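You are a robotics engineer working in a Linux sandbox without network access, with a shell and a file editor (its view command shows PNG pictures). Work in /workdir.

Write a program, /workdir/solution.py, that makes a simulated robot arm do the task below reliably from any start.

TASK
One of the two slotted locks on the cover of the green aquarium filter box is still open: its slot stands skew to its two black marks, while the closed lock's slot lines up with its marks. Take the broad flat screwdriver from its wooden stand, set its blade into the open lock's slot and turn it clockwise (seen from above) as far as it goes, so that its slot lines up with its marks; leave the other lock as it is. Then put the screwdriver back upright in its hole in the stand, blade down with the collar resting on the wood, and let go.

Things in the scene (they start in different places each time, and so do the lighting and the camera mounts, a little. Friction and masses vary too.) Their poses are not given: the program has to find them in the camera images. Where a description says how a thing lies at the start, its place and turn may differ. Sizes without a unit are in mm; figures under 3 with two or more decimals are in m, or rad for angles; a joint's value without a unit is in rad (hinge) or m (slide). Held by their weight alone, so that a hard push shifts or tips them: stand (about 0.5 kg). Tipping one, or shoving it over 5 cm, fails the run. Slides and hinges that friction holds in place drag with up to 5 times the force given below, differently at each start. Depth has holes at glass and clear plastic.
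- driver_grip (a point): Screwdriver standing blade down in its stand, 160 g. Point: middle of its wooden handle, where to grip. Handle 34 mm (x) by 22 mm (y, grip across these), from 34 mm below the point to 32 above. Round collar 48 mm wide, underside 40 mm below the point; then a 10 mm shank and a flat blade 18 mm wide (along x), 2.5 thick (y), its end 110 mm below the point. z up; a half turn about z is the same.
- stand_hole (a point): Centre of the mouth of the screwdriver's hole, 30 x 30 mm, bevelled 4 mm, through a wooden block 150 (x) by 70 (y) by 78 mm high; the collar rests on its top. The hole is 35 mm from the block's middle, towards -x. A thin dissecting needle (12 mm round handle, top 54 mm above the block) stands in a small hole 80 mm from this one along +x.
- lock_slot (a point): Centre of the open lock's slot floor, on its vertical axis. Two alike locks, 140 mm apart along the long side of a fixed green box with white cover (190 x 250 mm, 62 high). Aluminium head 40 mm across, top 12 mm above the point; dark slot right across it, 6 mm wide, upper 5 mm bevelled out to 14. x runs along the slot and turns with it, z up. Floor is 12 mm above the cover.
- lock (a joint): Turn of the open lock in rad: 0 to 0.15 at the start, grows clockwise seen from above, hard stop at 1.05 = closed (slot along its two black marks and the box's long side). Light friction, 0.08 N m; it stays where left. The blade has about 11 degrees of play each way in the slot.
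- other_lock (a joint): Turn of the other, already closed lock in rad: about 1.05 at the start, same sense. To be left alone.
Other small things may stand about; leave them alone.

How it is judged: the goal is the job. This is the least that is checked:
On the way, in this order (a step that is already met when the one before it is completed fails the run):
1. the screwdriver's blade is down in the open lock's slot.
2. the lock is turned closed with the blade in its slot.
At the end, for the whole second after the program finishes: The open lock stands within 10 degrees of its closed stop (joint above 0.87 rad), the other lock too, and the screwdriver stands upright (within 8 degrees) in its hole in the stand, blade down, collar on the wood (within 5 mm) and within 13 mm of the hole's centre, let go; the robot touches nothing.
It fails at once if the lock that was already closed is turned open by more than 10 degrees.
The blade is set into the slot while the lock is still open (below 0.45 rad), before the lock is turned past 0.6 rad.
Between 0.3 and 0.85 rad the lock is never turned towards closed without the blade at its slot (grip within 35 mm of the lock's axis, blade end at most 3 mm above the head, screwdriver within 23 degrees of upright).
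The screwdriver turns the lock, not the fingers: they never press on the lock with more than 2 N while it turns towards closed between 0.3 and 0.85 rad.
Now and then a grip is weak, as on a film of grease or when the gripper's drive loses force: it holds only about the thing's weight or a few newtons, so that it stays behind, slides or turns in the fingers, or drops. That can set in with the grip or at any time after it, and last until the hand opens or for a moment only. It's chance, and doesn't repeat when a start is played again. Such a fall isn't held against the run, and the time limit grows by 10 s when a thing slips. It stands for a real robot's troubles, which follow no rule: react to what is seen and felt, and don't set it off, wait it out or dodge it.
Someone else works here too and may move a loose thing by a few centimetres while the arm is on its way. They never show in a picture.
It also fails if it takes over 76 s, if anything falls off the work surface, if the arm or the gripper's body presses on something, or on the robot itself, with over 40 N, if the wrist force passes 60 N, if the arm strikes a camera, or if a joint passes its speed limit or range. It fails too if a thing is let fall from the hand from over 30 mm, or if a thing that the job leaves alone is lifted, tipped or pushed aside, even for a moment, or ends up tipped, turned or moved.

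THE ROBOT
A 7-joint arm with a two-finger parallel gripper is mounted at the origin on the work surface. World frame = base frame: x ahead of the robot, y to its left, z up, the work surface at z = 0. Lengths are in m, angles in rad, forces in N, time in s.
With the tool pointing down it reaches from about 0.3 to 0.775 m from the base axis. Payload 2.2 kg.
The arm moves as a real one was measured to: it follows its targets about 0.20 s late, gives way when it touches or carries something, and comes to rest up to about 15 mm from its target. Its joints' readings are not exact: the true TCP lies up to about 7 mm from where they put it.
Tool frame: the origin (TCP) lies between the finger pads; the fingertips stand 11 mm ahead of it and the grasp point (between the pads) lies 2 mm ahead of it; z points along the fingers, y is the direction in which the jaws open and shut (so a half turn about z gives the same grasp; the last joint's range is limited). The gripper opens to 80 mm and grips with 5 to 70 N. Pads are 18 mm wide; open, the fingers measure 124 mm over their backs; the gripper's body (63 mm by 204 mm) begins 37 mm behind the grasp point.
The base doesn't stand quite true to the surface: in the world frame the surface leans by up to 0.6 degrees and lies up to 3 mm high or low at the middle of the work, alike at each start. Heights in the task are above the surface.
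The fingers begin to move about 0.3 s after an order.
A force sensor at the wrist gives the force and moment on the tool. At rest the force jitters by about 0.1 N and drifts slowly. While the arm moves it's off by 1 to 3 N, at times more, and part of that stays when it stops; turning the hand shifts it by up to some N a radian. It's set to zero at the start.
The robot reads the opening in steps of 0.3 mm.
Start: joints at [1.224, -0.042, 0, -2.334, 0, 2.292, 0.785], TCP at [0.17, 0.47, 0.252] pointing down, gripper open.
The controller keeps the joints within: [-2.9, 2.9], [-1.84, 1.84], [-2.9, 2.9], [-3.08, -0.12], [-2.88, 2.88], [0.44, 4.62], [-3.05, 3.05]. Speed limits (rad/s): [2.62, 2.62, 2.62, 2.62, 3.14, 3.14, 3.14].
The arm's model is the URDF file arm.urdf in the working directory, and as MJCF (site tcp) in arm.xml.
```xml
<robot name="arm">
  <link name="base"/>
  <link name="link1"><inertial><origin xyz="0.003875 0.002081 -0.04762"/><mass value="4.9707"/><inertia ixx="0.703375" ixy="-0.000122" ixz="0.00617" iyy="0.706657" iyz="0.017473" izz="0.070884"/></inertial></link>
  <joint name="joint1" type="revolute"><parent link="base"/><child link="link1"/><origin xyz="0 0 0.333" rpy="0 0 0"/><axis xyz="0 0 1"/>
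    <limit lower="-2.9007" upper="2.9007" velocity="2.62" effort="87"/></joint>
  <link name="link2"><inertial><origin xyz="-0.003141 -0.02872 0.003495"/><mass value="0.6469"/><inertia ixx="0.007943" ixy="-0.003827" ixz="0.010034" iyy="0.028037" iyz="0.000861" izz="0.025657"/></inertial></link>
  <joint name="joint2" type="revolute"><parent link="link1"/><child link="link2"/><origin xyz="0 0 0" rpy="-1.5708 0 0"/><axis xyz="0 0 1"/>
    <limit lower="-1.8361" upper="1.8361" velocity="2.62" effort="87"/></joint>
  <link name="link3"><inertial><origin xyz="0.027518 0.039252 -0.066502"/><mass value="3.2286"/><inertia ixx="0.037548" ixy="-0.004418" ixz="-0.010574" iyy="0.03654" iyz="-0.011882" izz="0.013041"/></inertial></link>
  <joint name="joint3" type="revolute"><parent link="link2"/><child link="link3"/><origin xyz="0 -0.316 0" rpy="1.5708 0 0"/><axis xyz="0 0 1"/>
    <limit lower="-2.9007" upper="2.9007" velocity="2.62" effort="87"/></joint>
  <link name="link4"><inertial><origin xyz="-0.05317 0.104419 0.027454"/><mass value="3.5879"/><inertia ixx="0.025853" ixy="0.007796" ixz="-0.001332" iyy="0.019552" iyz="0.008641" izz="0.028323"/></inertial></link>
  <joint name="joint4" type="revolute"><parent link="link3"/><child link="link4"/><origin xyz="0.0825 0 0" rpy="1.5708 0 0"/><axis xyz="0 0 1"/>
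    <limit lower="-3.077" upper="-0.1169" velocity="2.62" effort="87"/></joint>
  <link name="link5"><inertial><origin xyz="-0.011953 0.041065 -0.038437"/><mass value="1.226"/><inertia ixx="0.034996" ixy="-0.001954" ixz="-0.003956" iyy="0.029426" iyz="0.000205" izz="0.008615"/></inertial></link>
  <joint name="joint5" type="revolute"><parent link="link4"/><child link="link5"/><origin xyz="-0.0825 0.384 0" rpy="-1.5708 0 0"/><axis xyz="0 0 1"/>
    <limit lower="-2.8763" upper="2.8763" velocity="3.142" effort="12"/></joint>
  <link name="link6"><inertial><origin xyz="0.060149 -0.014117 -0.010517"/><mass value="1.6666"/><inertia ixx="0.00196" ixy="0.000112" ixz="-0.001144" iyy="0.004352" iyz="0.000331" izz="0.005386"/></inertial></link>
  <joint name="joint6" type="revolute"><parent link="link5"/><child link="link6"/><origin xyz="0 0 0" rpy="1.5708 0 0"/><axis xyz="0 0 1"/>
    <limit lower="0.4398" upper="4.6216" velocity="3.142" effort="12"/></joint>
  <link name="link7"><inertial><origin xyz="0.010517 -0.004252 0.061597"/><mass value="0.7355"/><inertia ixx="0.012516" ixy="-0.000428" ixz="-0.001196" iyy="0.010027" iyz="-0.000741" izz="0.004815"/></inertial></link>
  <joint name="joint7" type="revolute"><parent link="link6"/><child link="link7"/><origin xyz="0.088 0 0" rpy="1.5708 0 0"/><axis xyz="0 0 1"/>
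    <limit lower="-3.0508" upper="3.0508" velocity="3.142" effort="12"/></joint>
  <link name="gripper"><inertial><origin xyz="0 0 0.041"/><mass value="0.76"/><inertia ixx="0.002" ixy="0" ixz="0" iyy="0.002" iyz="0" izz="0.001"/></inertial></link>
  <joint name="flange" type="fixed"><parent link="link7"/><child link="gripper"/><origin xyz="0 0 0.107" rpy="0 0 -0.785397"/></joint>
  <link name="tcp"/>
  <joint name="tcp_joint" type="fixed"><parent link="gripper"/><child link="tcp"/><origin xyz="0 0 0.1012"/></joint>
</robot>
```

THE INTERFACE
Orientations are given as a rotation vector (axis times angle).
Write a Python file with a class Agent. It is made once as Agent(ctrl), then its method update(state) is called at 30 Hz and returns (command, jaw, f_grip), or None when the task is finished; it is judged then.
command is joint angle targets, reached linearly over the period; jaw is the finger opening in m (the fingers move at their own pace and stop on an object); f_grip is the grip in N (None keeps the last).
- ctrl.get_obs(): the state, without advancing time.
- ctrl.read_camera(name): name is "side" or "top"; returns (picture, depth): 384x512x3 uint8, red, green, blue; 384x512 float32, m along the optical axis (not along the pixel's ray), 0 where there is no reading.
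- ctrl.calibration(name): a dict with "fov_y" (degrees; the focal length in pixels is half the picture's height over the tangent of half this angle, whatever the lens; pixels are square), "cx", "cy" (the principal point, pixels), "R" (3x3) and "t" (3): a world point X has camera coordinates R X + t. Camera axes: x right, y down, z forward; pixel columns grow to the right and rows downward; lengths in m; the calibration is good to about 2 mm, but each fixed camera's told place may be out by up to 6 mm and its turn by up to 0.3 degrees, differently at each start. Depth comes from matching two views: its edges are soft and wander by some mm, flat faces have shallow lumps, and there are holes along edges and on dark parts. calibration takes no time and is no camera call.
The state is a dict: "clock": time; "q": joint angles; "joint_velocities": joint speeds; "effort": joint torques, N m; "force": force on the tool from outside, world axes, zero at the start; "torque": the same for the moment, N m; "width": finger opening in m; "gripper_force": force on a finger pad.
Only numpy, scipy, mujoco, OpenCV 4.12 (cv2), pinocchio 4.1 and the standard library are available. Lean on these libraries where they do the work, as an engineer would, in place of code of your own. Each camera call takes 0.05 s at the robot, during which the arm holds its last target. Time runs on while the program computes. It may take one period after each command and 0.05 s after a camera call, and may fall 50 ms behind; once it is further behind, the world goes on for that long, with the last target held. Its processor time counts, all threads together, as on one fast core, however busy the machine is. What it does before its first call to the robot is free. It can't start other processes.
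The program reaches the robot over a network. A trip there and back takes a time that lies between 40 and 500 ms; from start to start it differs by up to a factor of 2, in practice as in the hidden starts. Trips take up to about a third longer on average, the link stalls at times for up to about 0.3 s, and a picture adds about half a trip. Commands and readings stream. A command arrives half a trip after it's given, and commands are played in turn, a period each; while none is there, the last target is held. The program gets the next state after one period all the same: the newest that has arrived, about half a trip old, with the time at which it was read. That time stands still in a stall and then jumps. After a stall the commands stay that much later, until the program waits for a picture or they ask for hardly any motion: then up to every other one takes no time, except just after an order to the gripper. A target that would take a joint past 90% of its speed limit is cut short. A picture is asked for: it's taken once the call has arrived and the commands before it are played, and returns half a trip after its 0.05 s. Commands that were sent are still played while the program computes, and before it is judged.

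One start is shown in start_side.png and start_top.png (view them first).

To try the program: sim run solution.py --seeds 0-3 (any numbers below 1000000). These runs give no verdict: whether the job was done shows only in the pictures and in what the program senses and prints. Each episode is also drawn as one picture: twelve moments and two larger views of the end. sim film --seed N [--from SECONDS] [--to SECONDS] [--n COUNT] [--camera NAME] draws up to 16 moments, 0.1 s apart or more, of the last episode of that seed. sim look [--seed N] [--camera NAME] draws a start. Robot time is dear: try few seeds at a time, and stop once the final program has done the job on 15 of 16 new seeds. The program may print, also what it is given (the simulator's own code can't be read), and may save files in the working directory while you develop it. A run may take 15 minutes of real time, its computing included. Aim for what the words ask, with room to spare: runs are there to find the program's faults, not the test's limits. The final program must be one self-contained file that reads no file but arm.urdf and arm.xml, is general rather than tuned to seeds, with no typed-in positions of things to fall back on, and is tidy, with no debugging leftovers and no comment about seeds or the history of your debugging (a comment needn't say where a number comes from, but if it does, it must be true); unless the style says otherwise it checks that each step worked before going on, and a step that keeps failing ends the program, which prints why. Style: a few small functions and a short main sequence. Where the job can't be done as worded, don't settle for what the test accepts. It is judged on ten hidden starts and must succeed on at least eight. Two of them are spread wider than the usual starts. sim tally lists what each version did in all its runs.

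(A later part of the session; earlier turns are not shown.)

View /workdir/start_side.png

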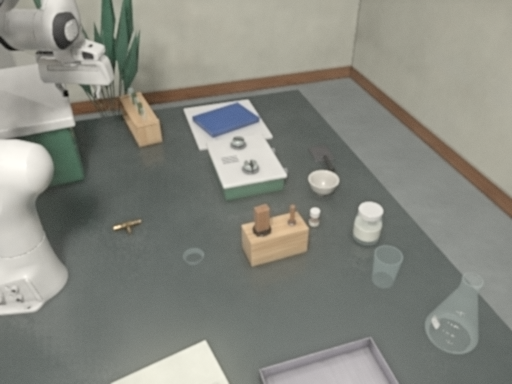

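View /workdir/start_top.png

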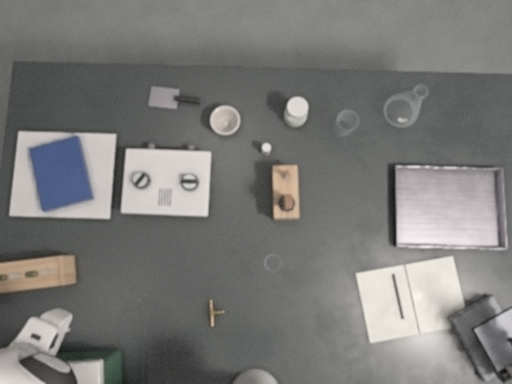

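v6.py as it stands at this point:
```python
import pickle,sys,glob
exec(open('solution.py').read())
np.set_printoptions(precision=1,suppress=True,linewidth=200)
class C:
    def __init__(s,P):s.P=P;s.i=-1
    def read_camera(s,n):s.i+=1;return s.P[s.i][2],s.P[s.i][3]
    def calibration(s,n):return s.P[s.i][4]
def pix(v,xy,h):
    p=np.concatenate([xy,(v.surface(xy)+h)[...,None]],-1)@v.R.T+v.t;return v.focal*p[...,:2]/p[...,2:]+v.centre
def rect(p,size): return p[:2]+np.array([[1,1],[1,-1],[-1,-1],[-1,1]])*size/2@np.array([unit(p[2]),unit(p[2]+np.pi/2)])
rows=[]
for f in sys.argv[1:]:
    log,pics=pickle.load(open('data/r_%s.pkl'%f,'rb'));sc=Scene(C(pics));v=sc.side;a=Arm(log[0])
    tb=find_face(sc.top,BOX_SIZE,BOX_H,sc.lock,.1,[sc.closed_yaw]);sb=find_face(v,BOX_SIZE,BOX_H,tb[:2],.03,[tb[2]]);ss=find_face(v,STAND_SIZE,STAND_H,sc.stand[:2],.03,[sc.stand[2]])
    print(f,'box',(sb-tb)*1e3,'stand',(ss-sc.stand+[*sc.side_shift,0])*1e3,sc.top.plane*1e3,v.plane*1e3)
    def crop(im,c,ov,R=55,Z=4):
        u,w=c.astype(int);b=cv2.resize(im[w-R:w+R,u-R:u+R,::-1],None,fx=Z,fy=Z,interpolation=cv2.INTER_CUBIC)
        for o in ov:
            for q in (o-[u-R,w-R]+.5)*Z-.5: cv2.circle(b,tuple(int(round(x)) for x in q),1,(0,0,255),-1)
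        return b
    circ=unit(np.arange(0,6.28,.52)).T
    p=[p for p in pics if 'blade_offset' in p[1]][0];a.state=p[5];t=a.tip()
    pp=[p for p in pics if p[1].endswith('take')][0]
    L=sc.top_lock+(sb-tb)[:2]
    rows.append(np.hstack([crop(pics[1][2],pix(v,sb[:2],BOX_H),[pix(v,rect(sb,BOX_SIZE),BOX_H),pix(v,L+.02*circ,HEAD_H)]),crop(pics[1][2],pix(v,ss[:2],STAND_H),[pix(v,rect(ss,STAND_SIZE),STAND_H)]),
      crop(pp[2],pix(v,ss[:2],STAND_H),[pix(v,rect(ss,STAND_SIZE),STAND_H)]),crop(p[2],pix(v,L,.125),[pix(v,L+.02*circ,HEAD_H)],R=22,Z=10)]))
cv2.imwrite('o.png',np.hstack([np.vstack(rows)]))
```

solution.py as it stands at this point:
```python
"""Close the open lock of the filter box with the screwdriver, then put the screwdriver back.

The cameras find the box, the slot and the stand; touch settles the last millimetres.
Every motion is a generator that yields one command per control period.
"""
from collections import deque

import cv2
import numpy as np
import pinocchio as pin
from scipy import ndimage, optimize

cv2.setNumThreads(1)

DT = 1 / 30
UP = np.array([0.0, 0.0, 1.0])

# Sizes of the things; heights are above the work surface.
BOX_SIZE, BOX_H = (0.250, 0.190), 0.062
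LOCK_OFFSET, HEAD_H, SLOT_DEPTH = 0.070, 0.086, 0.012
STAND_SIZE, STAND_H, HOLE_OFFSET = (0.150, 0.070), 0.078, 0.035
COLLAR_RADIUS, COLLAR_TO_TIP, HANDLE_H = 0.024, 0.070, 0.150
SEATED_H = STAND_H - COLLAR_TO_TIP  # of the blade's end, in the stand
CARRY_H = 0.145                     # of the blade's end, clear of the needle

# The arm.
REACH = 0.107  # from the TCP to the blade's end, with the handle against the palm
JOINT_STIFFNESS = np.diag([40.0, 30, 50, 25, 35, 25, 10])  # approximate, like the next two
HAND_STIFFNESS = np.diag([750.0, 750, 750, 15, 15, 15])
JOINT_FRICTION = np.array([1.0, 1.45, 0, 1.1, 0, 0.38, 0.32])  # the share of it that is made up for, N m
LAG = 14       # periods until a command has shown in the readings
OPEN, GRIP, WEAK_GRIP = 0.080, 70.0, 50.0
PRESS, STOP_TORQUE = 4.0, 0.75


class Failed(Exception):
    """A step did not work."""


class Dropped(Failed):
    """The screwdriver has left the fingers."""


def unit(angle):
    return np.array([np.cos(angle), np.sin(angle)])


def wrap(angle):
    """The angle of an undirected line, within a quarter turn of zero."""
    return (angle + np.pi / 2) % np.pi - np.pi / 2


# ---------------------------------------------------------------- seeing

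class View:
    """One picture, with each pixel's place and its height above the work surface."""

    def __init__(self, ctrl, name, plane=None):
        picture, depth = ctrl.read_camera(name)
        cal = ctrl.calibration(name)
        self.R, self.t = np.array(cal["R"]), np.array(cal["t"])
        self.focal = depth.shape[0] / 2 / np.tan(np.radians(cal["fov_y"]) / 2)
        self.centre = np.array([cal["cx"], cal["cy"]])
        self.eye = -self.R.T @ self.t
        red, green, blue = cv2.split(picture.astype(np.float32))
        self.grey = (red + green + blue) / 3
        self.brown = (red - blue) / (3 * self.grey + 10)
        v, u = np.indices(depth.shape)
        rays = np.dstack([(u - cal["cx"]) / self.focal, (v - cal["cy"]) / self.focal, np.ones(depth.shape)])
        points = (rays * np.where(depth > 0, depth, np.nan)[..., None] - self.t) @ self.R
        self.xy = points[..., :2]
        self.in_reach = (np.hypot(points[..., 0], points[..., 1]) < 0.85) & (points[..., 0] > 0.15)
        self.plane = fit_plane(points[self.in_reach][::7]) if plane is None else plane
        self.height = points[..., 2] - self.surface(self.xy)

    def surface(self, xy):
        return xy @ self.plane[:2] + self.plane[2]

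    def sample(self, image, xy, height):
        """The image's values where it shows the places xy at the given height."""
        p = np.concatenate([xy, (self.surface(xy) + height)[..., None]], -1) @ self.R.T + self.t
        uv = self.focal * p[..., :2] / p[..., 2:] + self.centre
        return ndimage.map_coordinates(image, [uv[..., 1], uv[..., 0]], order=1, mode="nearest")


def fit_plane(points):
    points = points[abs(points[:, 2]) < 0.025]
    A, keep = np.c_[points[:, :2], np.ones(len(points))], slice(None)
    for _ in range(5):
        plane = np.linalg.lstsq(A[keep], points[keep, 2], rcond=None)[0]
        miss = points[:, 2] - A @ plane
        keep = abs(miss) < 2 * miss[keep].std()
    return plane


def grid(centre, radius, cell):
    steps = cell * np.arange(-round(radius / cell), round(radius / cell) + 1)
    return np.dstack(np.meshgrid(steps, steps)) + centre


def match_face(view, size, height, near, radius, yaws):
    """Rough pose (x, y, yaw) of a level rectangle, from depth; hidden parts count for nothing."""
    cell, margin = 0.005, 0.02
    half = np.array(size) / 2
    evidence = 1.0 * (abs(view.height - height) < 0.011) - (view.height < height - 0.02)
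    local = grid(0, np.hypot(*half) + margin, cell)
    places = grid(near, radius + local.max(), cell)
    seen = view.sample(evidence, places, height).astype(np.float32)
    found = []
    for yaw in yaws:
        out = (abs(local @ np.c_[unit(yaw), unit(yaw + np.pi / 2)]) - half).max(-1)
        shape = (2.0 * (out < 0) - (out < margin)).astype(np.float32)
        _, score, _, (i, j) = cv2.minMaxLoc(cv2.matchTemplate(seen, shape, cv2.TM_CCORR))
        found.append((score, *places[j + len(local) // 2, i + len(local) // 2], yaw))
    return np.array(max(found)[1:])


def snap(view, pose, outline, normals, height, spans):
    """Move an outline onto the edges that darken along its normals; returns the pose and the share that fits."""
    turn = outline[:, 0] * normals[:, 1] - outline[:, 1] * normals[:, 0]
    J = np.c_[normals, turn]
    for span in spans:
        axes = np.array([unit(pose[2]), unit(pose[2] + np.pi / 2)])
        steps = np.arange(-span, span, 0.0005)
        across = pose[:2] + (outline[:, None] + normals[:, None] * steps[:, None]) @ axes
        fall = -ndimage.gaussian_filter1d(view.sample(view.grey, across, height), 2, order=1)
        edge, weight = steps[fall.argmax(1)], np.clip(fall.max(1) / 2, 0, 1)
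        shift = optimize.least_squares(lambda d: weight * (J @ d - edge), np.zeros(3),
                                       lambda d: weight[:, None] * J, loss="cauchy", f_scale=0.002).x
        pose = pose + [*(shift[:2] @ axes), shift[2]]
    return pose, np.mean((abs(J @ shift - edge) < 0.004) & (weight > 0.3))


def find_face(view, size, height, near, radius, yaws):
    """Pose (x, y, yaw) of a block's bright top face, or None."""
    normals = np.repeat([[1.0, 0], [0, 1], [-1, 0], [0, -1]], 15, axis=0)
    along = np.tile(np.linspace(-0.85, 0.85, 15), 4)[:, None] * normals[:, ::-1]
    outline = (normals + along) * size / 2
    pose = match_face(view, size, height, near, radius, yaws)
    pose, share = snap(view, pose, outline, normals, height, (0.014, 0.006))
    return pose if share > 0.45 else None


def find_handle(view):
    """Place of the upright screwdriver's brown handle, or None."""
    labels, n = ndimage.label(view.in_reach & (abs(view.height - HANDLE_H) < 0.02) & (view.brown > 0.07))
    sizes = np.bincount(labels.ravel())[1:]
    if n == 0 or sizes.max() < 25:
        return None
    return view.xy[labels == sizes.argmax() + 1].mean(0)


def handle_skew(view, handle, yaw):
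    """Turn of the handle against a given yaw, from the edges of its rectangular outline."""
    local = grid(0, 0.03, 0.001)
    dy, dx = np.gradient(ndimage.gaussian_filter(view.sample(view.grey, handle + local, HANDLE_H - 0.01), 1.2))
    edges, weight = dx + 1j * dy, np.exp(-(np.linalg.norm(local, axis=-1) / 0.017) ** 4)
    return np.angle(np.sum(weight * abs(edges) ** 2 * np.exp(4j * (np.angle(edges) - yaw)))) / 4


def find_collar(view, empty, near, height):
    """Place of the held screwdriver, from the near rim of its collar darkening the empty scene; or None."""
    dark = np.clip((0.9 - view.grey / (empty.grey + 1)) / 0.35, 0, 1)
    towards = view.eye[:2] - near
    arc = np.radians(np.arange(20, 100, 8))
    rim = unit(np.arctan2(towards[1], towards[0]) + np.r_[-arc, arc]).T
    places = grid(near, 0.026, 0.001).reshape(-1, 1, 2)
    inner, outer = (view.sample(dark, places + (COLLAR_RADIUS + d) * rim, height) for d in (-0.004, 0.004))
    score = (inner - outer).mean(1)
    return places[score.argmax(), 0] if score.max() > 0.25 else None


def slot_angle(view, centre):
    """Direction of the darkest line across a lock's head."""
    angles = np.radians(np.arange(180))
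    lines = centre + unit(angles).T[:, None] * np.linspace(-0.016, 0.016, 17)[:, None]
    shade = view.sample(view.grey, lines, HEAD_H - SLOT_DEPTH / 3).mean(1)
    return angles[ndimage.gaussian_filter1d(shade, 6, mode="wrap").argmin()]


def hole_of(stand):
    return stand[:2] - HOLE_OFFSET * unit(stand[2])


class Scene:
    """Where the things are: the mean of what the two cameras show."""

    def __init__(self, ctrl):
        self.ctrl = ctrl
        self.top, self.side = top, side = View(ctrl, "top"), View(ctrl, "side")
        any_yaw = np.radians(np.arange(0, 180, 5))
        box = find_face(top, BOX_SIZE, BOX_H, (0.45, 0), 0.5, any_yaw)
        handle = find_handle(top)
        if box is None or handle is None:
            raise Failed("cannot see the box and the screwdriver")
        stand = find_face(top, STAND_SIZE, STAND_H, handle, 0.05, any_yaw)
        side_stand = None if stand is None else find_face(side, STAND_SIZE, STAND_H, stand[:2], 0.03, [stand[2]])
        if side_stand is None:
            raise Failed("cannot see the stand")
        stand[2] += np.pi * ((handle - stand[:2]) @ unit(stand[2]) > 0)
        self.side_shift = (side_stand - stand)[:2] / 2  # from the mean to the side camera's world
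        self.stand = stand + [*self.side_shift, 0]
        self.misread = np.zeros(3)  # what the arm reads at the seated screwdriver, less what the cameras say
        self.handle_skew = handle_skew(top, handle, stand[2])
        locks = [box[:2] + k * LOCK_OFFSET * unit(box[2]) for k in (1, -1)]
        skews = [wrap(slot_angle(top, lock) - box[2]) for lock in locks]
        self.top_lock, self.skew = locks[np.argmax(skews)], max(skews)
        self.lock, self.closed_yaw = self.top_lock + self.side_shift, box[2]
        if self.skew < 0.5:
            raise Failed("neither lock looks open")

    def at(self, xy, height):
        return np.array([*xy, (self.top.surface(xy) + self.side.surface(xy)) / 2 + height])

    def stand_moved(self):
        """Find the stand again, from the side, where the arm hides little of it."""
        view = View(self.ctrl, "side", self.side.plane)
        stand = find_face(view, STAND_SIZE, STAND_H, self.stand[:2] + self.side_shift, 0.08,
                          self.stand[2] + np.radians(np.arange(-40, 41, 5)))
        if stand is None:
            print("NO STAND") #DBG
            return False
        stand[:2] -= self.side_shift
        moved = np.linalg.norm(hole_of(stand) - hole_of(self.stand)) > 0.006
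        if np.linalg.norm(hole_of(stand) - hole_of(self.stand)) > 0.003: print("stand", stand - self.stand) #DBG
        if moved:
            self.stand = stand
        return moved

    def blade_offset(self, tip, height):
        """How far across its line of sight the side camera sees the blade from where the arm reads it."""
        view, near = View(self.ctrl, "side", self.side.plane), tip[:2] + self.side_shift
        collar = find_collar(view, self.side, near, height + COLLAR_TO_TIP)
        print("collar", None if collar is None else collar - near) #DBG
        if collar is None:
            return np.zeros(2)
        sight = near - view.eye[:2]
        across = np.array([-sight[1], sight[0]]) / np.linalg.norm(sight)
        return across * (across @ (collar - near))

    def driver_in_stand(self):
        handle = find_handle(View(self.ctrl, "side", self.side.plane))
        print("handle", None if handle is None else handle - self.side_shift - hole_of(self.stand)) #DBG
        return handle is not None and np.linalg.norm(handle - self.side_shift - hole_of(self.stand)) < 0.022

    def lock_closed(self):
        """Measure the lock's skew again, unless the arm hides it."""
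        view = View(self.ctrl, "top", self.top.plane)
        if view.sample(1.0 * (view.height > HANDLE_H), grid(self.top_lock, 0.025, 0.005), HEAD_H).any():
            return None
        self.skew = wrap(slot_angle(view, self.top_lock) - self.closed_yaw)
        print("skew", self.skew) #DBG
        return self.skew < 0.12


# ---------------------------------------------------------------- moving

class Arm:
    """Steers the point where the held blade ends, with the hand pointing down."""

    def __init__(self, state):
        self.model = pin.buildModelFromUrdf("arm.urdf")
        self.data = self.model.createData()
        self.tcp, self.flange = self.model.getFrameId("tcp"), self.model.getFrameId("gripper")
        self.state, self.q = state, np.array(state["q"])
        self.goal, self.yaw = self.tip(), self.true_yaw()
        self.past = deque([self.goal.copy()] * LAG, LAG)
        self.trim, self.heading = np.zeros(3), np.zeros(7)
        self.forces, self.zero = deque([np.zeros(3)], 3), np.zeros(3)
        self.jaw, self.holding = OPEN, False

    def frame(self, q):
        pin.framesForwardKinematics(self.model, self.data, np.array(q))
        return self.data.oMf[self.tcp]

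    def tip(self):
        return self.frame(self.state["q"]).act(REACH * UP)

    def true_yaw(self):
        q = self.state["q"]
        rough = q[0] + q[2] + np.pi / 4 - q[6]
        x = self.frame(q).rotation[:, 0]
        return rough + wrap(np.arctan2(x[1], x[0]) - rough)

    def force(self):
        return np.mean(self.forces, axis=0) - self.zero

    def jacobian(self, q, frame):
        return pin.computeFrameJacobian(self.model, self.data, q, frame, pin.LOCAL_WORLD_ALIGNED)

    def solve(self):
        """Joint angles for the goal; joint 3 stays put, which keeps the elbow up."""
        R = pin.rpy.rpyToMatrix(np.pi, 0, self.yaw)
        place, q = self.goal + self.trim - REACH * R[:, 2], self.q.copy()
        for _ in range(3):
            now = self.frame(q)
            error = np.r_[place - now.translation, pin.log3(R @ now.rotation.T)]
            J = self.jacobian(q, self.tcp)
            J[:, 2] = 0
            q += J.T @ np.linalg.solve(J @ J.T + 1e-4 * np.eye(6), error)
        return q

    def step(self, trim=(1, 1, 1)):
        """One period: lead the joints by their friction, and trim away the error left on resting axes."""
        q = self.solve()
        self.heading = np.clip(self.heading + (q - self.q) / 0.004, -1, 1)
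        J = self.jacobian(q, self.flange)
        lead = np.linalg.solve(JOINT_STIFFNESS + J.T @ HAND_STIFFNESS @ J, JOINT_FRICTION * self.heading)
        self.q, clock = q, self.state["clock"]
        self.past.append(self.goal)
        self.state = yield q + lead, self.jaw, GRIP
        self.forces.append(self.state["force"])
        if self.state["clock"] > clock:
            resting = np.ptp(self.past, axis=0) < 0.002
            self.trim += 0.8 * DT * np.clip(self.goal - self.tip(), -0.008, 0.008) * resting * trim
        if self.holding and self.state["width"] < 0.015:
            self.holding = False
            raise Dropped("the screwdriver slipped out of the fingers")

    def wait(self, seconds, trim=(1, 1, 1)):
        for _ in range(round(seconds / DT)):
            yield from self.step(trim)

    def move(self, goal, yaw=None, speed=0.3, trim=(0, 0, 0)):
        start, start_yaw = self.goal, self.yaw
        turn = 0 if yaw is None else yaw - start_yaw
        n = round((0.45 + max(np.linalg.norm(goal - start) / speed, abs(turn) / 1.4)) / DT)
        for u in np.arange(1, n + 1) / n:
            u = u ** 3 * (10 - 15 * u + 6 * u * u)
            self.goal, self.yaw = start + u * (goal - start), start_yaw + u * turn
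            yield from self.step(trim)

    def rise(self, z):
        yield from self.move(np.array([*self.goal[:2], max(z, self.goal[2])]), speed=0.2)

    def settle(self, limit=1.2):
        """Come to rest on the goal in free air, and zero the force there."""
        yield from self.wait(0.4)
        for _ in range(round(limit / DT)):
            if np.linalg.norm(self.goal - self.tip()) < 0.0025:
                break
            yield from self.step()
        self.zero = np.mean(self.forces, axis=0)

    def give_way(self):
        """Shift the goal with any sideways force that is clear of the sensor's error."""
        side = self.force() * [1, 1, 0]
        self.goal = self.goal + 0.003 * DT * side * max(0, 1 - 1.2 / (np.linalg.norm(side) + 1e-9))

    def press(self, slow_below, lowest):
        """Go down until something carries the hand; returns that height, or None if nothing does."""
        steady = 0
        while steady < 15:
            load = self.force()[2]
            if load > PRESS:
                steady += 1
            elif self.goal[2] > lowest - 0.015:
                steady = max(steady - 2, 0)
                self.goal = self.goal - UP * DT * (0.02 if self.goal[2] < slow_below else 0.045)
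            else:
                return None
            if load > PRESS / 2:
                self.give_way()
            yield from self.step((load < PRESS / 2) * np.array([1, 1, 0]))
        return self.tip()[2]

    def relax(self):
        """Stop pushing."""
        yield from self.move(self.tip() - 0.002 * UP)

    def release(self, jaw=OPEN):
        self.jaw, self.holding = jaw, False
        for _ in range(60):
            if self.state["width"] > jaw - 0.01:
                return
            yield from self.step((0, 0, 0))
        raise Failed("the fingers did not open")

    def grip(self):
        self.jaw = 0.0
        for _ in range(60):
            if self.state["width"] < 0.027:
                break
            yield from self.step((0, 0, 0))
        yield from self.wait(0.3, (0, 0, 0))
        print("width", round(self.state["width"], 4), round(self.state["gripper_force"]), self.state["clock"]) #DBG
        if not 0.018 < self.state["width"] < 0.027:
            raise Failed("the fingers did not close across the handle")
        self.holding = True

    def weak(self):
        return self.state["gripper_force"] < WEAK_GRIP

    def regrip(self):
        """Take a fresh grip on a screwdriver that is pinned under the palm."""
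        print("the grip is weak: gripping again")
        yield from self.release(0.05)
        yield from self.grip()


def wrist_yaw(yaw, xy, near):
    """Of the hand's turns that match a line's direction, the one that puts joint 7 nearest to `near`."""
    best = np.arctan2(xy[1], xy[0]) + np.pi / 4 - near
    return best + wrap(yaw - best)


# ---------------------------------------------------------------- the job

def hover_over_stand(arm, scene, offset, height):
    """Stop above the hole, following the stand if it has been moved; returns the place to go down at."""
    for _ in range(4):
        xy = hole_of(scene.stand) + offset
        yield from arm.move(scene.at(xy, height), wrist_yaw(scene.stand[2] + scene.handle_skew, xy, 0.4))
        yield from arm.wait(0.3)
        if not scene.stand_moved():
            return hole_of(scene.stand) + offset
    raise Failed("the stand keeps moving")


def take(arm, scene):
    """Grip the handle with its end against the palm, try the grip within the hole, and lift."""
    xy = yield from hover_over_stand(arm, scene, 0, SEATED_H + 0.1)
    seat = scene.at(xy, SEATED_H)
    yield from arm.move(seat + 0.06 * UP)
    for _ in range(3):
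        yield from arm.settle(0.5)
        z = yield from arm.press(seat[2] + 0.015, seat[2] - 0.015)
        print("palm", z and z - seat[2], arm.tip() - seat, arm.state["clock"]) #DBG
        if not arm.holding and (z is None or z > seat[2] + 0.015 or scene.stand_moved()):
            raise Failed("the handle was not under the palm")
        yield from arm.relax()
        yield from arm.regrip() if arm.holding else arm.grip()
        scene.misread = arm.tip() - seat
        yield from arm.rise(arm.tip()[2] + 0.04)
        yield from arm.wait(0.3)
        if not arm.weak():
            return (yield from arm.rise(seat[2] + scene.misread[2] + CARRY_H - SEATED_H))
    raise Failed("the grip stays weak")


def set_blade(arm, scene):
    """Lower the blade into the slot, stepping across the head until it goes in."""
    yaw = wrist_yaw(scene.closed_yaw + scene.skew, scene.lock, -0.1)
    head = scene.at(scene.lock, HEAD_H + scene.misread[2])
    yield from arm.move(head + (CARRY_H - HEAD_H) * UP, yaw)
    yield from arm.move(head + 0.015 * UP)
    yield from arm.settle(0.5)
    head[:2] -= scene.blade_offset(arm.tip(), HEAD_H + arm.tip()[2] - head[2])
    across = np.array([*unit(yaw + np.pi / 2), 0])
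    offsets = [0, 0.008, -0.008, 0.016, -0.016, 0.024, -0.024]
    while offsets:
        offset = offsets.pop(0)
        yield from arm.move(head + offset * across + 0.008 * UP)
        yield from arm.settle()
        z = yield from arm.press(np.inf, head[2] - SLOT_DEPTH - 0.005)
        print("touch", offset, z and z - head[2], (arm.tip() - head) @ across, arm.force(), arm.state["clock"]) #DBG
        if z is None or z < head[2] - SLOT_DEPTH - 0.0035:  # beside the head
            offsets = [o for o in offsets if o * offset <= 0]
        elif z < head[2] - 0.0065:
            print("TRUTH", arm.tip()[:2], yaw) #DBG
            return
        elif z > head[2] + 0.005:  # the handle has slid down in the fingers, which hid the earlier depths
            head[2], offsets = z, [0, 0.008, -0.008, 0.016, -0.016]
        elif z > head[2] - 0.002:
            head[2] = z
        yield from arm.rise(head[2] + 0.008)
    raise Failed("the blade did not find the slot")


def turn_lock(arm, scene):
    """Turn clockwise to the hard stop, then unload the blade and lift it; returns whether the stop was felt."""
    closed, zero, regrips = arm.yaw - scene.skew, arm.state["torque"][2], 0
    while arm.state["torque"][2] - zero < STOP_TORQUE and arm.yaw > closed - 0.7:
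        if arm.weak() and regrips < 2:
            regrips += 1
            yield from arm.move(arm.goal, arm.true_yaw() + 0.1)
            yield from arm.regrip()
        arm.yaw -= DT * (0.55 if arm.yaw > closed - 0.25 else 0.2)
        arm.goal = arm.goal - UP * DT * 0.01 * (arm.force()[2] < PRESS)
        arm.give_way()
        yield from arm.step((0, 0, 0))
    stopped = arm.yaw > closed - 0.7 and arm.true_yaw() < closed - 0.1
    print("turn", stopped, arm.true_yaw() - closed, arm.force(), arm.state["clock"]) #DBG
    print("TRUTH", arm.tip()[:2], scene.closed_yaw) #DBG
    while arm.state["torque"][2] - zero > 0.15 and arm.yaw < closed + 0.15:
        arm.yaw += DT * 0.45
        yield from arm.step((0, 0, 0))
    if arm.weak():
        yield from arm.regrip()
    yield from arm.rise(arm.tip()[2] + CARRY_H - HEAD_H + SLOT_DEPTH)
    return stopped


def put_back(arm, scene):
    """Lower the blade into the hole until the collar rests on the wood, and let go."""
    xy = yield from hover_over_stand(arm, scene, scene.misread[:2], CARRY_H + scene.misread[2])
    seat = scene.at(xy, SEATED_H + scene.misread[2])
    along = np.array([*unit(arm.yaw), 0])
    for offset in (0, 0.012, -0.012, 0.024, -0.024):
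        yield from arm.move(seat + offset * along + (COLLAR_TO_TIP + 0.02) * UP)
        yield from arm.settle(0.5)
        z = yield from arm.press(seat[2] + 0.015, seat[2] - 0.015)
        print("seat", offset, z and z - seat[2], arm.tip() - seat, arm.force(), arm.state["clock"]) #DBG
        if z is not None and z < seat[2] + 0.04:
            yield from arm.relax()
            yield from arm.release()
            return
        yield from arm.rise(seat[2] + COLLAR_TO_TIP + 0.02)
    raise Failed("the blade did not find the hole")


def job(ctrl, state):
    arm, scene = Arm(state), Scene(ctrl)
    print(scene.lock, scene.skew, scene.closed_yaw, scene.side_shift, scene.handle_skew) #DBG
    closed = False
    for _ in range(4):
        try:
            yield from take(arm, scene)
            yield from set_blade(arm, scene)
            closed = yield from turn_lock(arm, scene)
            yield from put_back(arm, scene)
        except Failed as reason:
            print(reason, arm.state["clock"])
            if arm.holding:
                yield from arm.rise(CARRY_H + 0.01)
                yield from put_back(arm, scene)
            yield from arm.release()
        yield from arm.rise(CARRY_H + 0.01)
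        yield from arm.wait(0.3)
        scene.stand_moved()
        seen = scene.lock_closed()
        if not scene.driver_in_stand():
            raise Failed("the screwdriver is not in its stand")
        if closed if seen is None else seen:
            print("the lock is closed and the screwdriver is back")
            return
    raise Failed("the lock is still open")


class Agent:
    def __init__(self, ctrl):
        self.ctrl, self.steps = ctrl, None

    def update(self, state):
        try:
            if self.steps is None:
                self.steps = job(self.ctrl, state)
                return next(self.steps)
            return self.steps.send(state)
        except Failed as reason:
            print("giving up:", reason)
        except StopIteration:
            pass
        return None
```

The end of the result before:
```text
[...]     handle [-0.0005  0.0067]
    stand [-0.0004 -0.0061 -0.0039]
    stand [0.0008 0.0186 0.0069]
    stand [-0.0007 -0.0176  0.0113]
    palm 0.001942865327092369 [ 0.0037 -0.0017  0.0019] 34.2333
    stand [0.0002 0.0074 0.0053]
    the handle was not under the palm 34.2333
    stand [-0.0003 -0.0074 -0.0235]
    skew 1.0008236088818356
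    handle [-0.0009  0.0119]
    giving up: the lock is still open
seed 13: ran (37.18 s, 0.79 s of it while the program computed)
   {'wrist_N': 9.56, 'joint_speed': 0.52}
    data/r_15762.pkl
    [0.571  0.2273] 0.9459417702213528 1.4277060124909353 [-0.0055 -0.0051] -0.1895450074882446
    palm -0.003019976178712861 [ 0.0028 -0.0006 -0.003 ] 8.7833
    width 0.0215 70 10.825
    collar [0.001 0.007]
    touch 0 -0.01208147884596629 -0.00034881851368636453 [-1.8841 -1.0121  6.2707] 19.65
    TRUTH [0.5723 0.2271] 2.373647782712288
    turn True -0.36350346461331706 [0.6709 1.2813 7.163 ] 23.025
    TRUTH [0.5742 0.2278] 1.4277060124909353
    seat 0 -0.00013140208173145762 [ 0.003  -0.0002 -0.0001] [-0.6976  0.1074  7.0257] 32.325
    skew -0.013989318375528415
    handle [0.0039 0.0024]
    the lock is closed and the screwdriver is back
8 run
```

```bash
cd /workdir; cat > v7.py <<'E'
import pickle,sys,glob
exec(open('v6.py').read().split('rows=[]')[0])
rows=[]
for f in sys.argv[1:]:
    log,pics=pickle.load(open('data/r_%s.pkl'%f,'rb'));sc=Scene(C(pics));r=[]
    for p in [p for p in pics if p[0]=='side' and 'blade' not in p[1]][:3]:
        v=View(C([p]),'side',sc.side.plane);n=sc.stand[:2]+sc.side_shift
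        m=match_face(v,STAND_SIZE,STAND_H,n,.08,sc.stand[2]+np.radians(np.arange(-40,41,5)))
        ss=find_face(v,STAND_SIZE,STAND_H,n,.08,sc.stand[2]+np.radians(np.arange(-40,41,5)))
        u,w=pix(v,n,STAND_H-.02).astype(int);R=45;Z=4
        for im in (p[2][...,::-1],cv2.applyColorMap(np.clip(np.nan_to_num(v.height)/.12*255,0,255).astype('u1'),cv2.COLORMAP_TURBO)):
            b=cv2.resize(im[w-R:w+R,u-R:u+R],None,fx=Z,fy=Z,interpolation=cv2.INTER_CUBIC)
            for o,c in((m,(255,0,0)),(ss,(0,0,255))):
                for q in (pix(v,rect(o,STAND_SIZE),STAND_H)-[u-R,w-R]+.5)*Z-.5: cv2.circle(b,tuple(int(round(x)) for x in q),2,c,-1)
            r.append(b)
    rows.append(np.hstack(r))
cv2.imwrite('o.png',np.vstack(rows))
E
python v7.py 15738 15324 13954 9131
```

View /workdir/o.png

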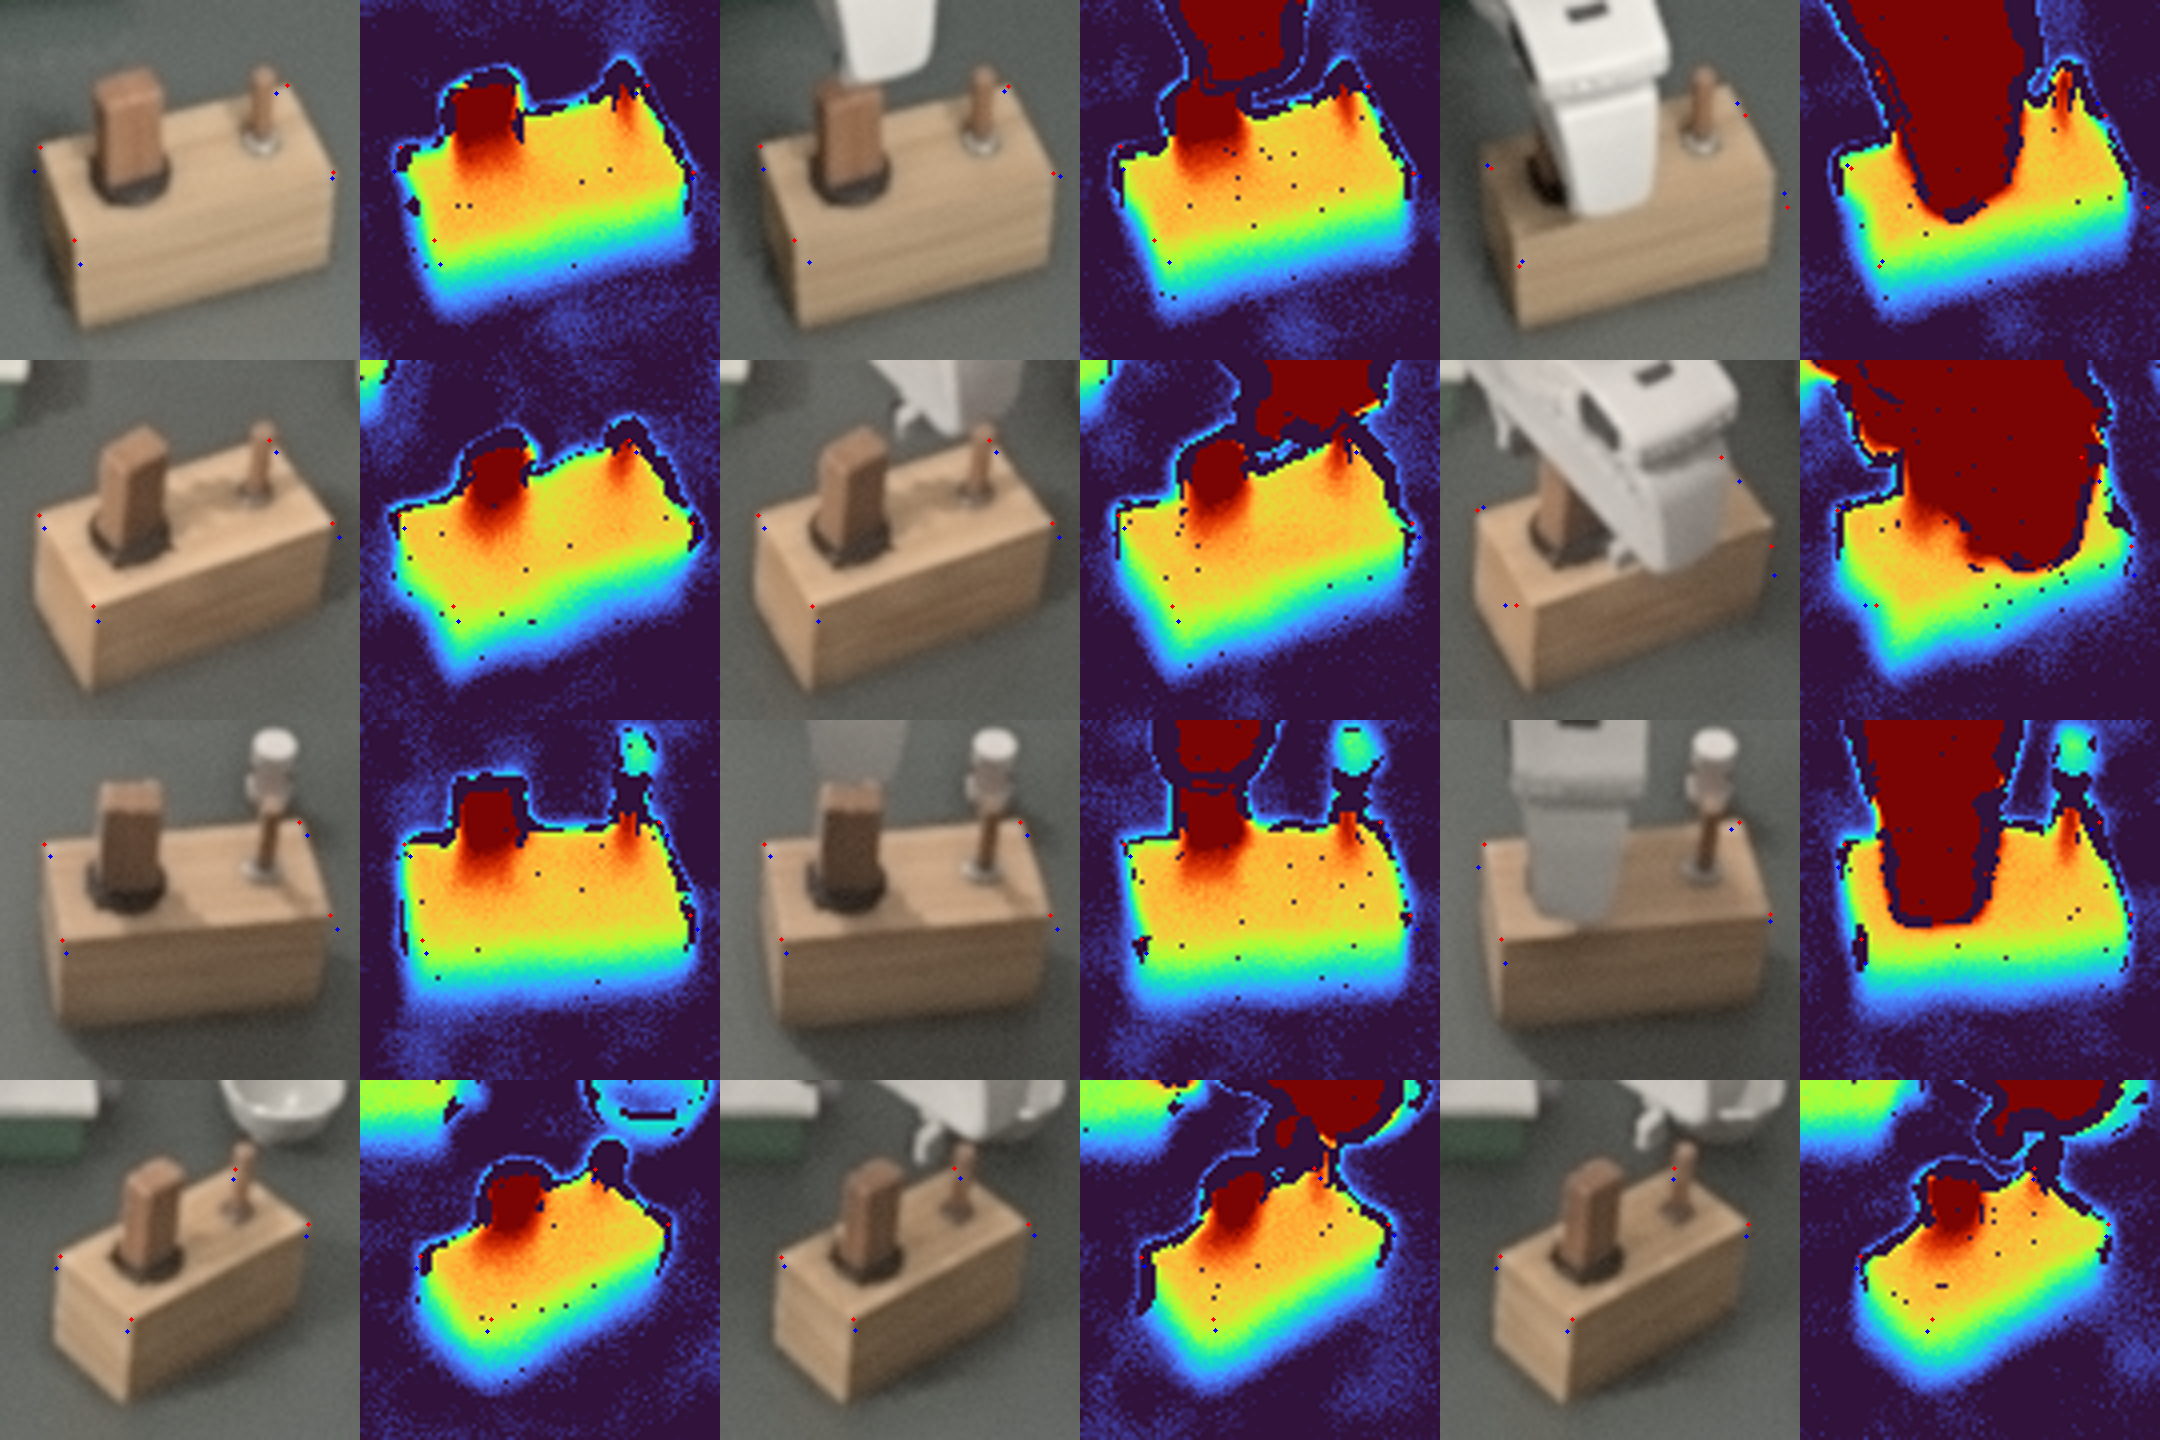

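```bash
cd /workdir; cat > edit3.py <<'E'
exec(open('ed.py').read())
rep('''        self.brown = (red - blue) / (3 * self.grey + 10)
''','''        self.brown = red - blue
''')
rep('(view.brown > 0.07)','(view.brown > 0.2 * view.grey + 2)')
between('def snap(','def find_handle','''def snap(view, image, pose, size, top, foot):
    """Move a block's outline onto the image's falling edges; returns the pose and the share that fits.

    The outline runs at height `foot` on the sides that face the camera, and at `top` on the others."""
    normals = np.repeat([[1.0, 0], [0, 1], [-1, 0], [0, -1]], 15, axis=0)
    outline = (normals + np.tile(np.linspace(-0.85, 0.85, 15), 4)[:, None] * normals[:, ::-1]) * size / 2
    J = np.c_[normals, outline[:, 0] * normals[:, 1] - outline[:, 1] * normals[:, 0]]
    for span in (0.024, 0.012, 0.008):
        axes = np.array([unit(pose[2]), unit(pose[2] + np.pi / 2)])
        facing = np.sum(normals * (axes @ (view.eye[:2] - pose[:2]) - outline), axis=1) > 0
        steps = np.arange(-span, span, 0.0005)
        across = pose[:2] + (outline[:, None] + normals[:, None] * steps[:, None]) @ axes
        fall = -ndimage.gaussian_filter1d(view.sample(image, across, np.where(facing, foot, top)[:, None]), 3, order=1)
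        edge, weight = steps[fall.argmax(1)], np.clip(fall.max(1), 0, 1)
        shift = optimize.least_squares(lambda d: weight * (J @ d - edge), np.zeros(3),
                                       lambda d: weight[:, None] * J, loss="cauchy", f_scale=0.002).x
        pose = pose + [*(shift[:2] @ axes), shift[2]]
    return pose, np.mean((abs(J @ shift - edge) < 0.004) & (weight > 0.4))


def find_box(view):
    """Pose (x, y, yaw) of the box, by its white cover, or None."""
    rough = match_face(view, BOX_SIZE, BOX_H, (0.45, 0), 0.5, np.radians(np.arange(0, 180, 5)))
    pose, share = snap(view, view.grey, rough, BOX_SIZE, BOX_H, BOX_H)
    return pose if share > 0.5 else None


def find_stand(view, near, radius, yaw=0.0, spread=90):
    """Pose (x, y, yaw) of the stand, by its brown outline, or None."""
    rough = match_face(view, STAND_SIZE, STAND_H, near, radius, yaw + np.radians(np.arange(-spread, spread + 1, 5)))
    pose, share = snap(view, view.brown, rough, STAND_SIZE, STAND_H, 0.0)
    global SH; SH = share #DBG
    return pose if share > 0.4 else None


''')
between('        any_yaw =','        if side_stand is None','''        box, handle = find_box(top), find_handle(top)
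        if box is None or handle is None:
            raise Failed("cannot see the box and the screwdriver")
        stand = find_stand(top, handle, 0.05)
        side_stand = None if stand is None else find_stand(side, stand[:2], 0.03, stand[2], 0)
''')
between('        stand = find_face(view, STAND','        if stand is None','''        stand = find_stand(view, self.stand[:2] + self.side_shift, 0.08, self.stand[2], 40)
''')
save()
E
python edit3.py; cat > v8.py <<'E'
import pickle,sys,glob
exec(open('v6.py').read().split('rows=[]')[0])
for f in sorted(glob.glob('data/r_*')):
    log,pics=pickle.load(open(f,'rb'));sc=Scene(C(pics));r=[];n=sc.stand+[*sc.side_shift,0]
    for p in [p for p in pics if p[0]=='side'][:7]:
        v=View(C([p]),'side',sc.side.plane);ss=find_stand(v,n[:2],.08,n[2],40)
        r.append('None' if ss is None else '%s %.1f %.2f|'%((hole_of(ss)-hole_of(n))*1e3,np.degrees(ss[2]-n[2]),SH))
    print(f[7:-4],sc.side_shift*2e3,np.array([sc.top.surface(n[:2]),sc.side.surface(n[:2])])*1e3,*r)
E
python v8.py
```

```text
13950 [4.  6.1] [-1.2  5.3] [-0.  -0.1] 0.3 0.90| [0.5 0.4] -0.7 0.90| [0.1 0.4] -0.6 0.88| [0.4 0.2] -1.0 0.97| [ 0.1 -0.3] 0.2 0.98| [ 0.  -0.3] -0.4 0.92| [0.1 0.1] -0.9 0.92|
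13952 [-3.7  6.3] [6.  3.6] [ 0.1 -0.3] 0.5 0.92| [-0.2 -0.4] 0.5 0.88| [-0.1 -0.8] 1.0 0.70| [-0.5 -0.2] 0.7 0.98| [-0.5 -0. ] 0.4 0.98| [ 0.1 -0.3] 0.7 0.92| [-0.1 -0.3] 0.3 0.92|
13954 [-9.   4.4] [12.8 -2.8] [ 0.  -0.1] 0.1 0.93| [-0.1 -0.1] -0.3 0.93| [-0.3 -0.4] -0.3 0.88| [ 0.1 -1. ] 0.8 0.98| [ 0.3 -0.3] 0.6 0.98| [-0.3 -0.4] -0.0 0.95| [-0.  -0.5] 0.3 0.95|
13955 [-0.1  3.1] [ 3.1 -0.4] [-0.1 -0.3] 0.6 0.90| [-0.   0.3] 0.1 0.93| [-0.   0.1] 0.1 0.90| [0.  0.7] 0.0 0.98| [0.1 0.5] 0.1 0.97| [-0.  -0.3] 0.7 0.93| [0.1 0.1] 0.4 0.95|
15321 [-6.  9.] [-4.6  2.9] [ 0. -0.] 0.2 0.93| [-0.2 -0. ] -0.2 0.93| [-0.6 -0.6] 0.2 0.88| [ 0.3 -0.3] 0.2 0.98| [0.  0.2] -0.2 0.98| [-0.2 -0.2] -0.6 0.93| [-0.2  0.1] -0.3 0.93|
15324 [7.1 3.5] [3.7 5.8] [-0.1 -0. ] -0.2 0.93| [-0.3  0.5] -0.5 0.92| [-0.5  0.6] -0.9 0.72| [-0.1  0.4] -0.2 1.00| [-0.3  0.1] -0.2 1.00| [-0.3 -0.2] -0.2 0.93| [-0.1  0.7] -0.3 0.93|
15738 [-2.2  0.8] [0.3 3.5] [-0.  -0.5] 0.7 0.92| [-0.1 -0.6] 0.5 0.90| [ 0.  -1.3] 0.8 0.83| [-0.  -0.3] 0.3 0.92| [-0.1 -0.3] 0.3 0.90| [-0.1 -0.4] 0.4 0.93| [-0.1 -1.1] 0.7 0.87|
15762 [-12.5  -6.1] [8.9 4.6] [-0.   0.3] -0.5 0.92| [-0.4  0.5] -0.7 0.92| [-0.4  0.4] -1.1 0.87| [-0.4 -0.9] 0.4 1.00| [-0.   0.6] -0.5 0.98| [-0.4  0.2] -0.5 0.93| [-0.3  0.2] -0.2 0.95|
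4714 [-5.4 -6.2] [13.6  5.6] [ 0.1 -0.3] 0.5 0.90| [-0.1 -0.5] 0.0 0.82|
4715 [ 7.2 -6.1] [-0.  -1.8] [-0.1 -0.2] 0.4 0.95| [0.  0.2] 0.1 0.97| [0.2 0.3] -0.7 0.98| [0.1 0.4] -0.2 0.98| [ 3.  -0.5] -0.3 0.95|
4718 [3.8 7.2] [7.  1.9] [-0.1  0.3] -0.5 0.92| [-0.3  0.4] -1.4 0.87| [ 0.4 -0.4] -0.1 1.00| [ 0.2 -0.2] -0.2 0.98| [ 9.4 -0.3] 1.9 0.90|
4719 [-0.   5.4] [4.5 0.2] [-0. -0.] 0.1 0.95| [0.1 0.2] -0.7 0.93| [0.4 0.3] -0.7 1.00| [0.2 0.1] -0.8 1.00| [-0.3  0.3] -0.6 0.97|
8206 [ 7.2 -6.1] [-0.  -1.6] [ 0. -0.] 0.3 0.93| [-0.1 -0.2] 0.3 0.95| [-0.6 -1.4] 0.8 0.92| [-0.2 -0.3] 0.3 1.00| [-0.2 -0. ] -0.1 0.98| [-0.1 -0.5] -0.2 0.95| [-0.1  0.1] 0.0 0.93|
8209 [3.9 7.5] [7.  1.5] [-0.2  0.6] -0.9 0.92| [-0.4  0.4] -0.8 0.92| [0.3 0.4] -0.2 0.68| [ 0.2 -0.4] -0.0 1.00| [0.4 0. ] -0.5 1.00| [-0.1  0.7] -1.2 0.92| [-0.5  0.8] -1.0 0.92|
8210 [-5.4 -6.2] [13.6  5.6] [ 0.1 -0.3] 0.5 0.90| [-0.1 -0.3] 0.2 0.92| [ 0.  -0.1] 0.1 0.78| [-0.1 -0.6] 0.7 0.98| [ 0.  -0.4] 0.7 1.00| [-0.1 -0.5] 0.6 0.90| [-0.  -0.2] 0.2 0.88|
8212 [-0.2  5.3] [4.5 0.2] [0.  0.1] -0.1 0.95| [ 0.1 -0.4] -0.2 0.95| [-0.3 -0. ] -0.1 0.92| [0.4 0.4] -0.3 1.00| [0.4 0.3] -0.5 1.00| [-0.1 -0.3] -0.0 0.95| [0.  0.6] -0.8 0.95|
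9131 [-1.6  1. ] [-2.1 -3.3] [-0.3  0.7] -1.2 0.88| [-0.5  0.8] -1.4 0.88| [-0.3  0.2] -0.4 0.83| [-1.4 -0. ] -1.3 0.62| [-0.3  1. ] -0.4 0.98| [-0.5  0.4] 0.0 0.97| [-0.5  0.6] -0.6 0.88|
9221 [-1.9 -2.1] [3.7 9.3] [ 0.  -0.4] 0.3 0.95| [0.2 0.3] 0.3 0.97| [ 0.1 -0.5] 0.8 0.90| [ 0.2 -0.2] 0.9 1.00| [ 0.2 -0.3] 0.2 1.00| [0.2 0.1] 0.7 0.93| [ 0.1 -0.8] 0.8 0.95|
```

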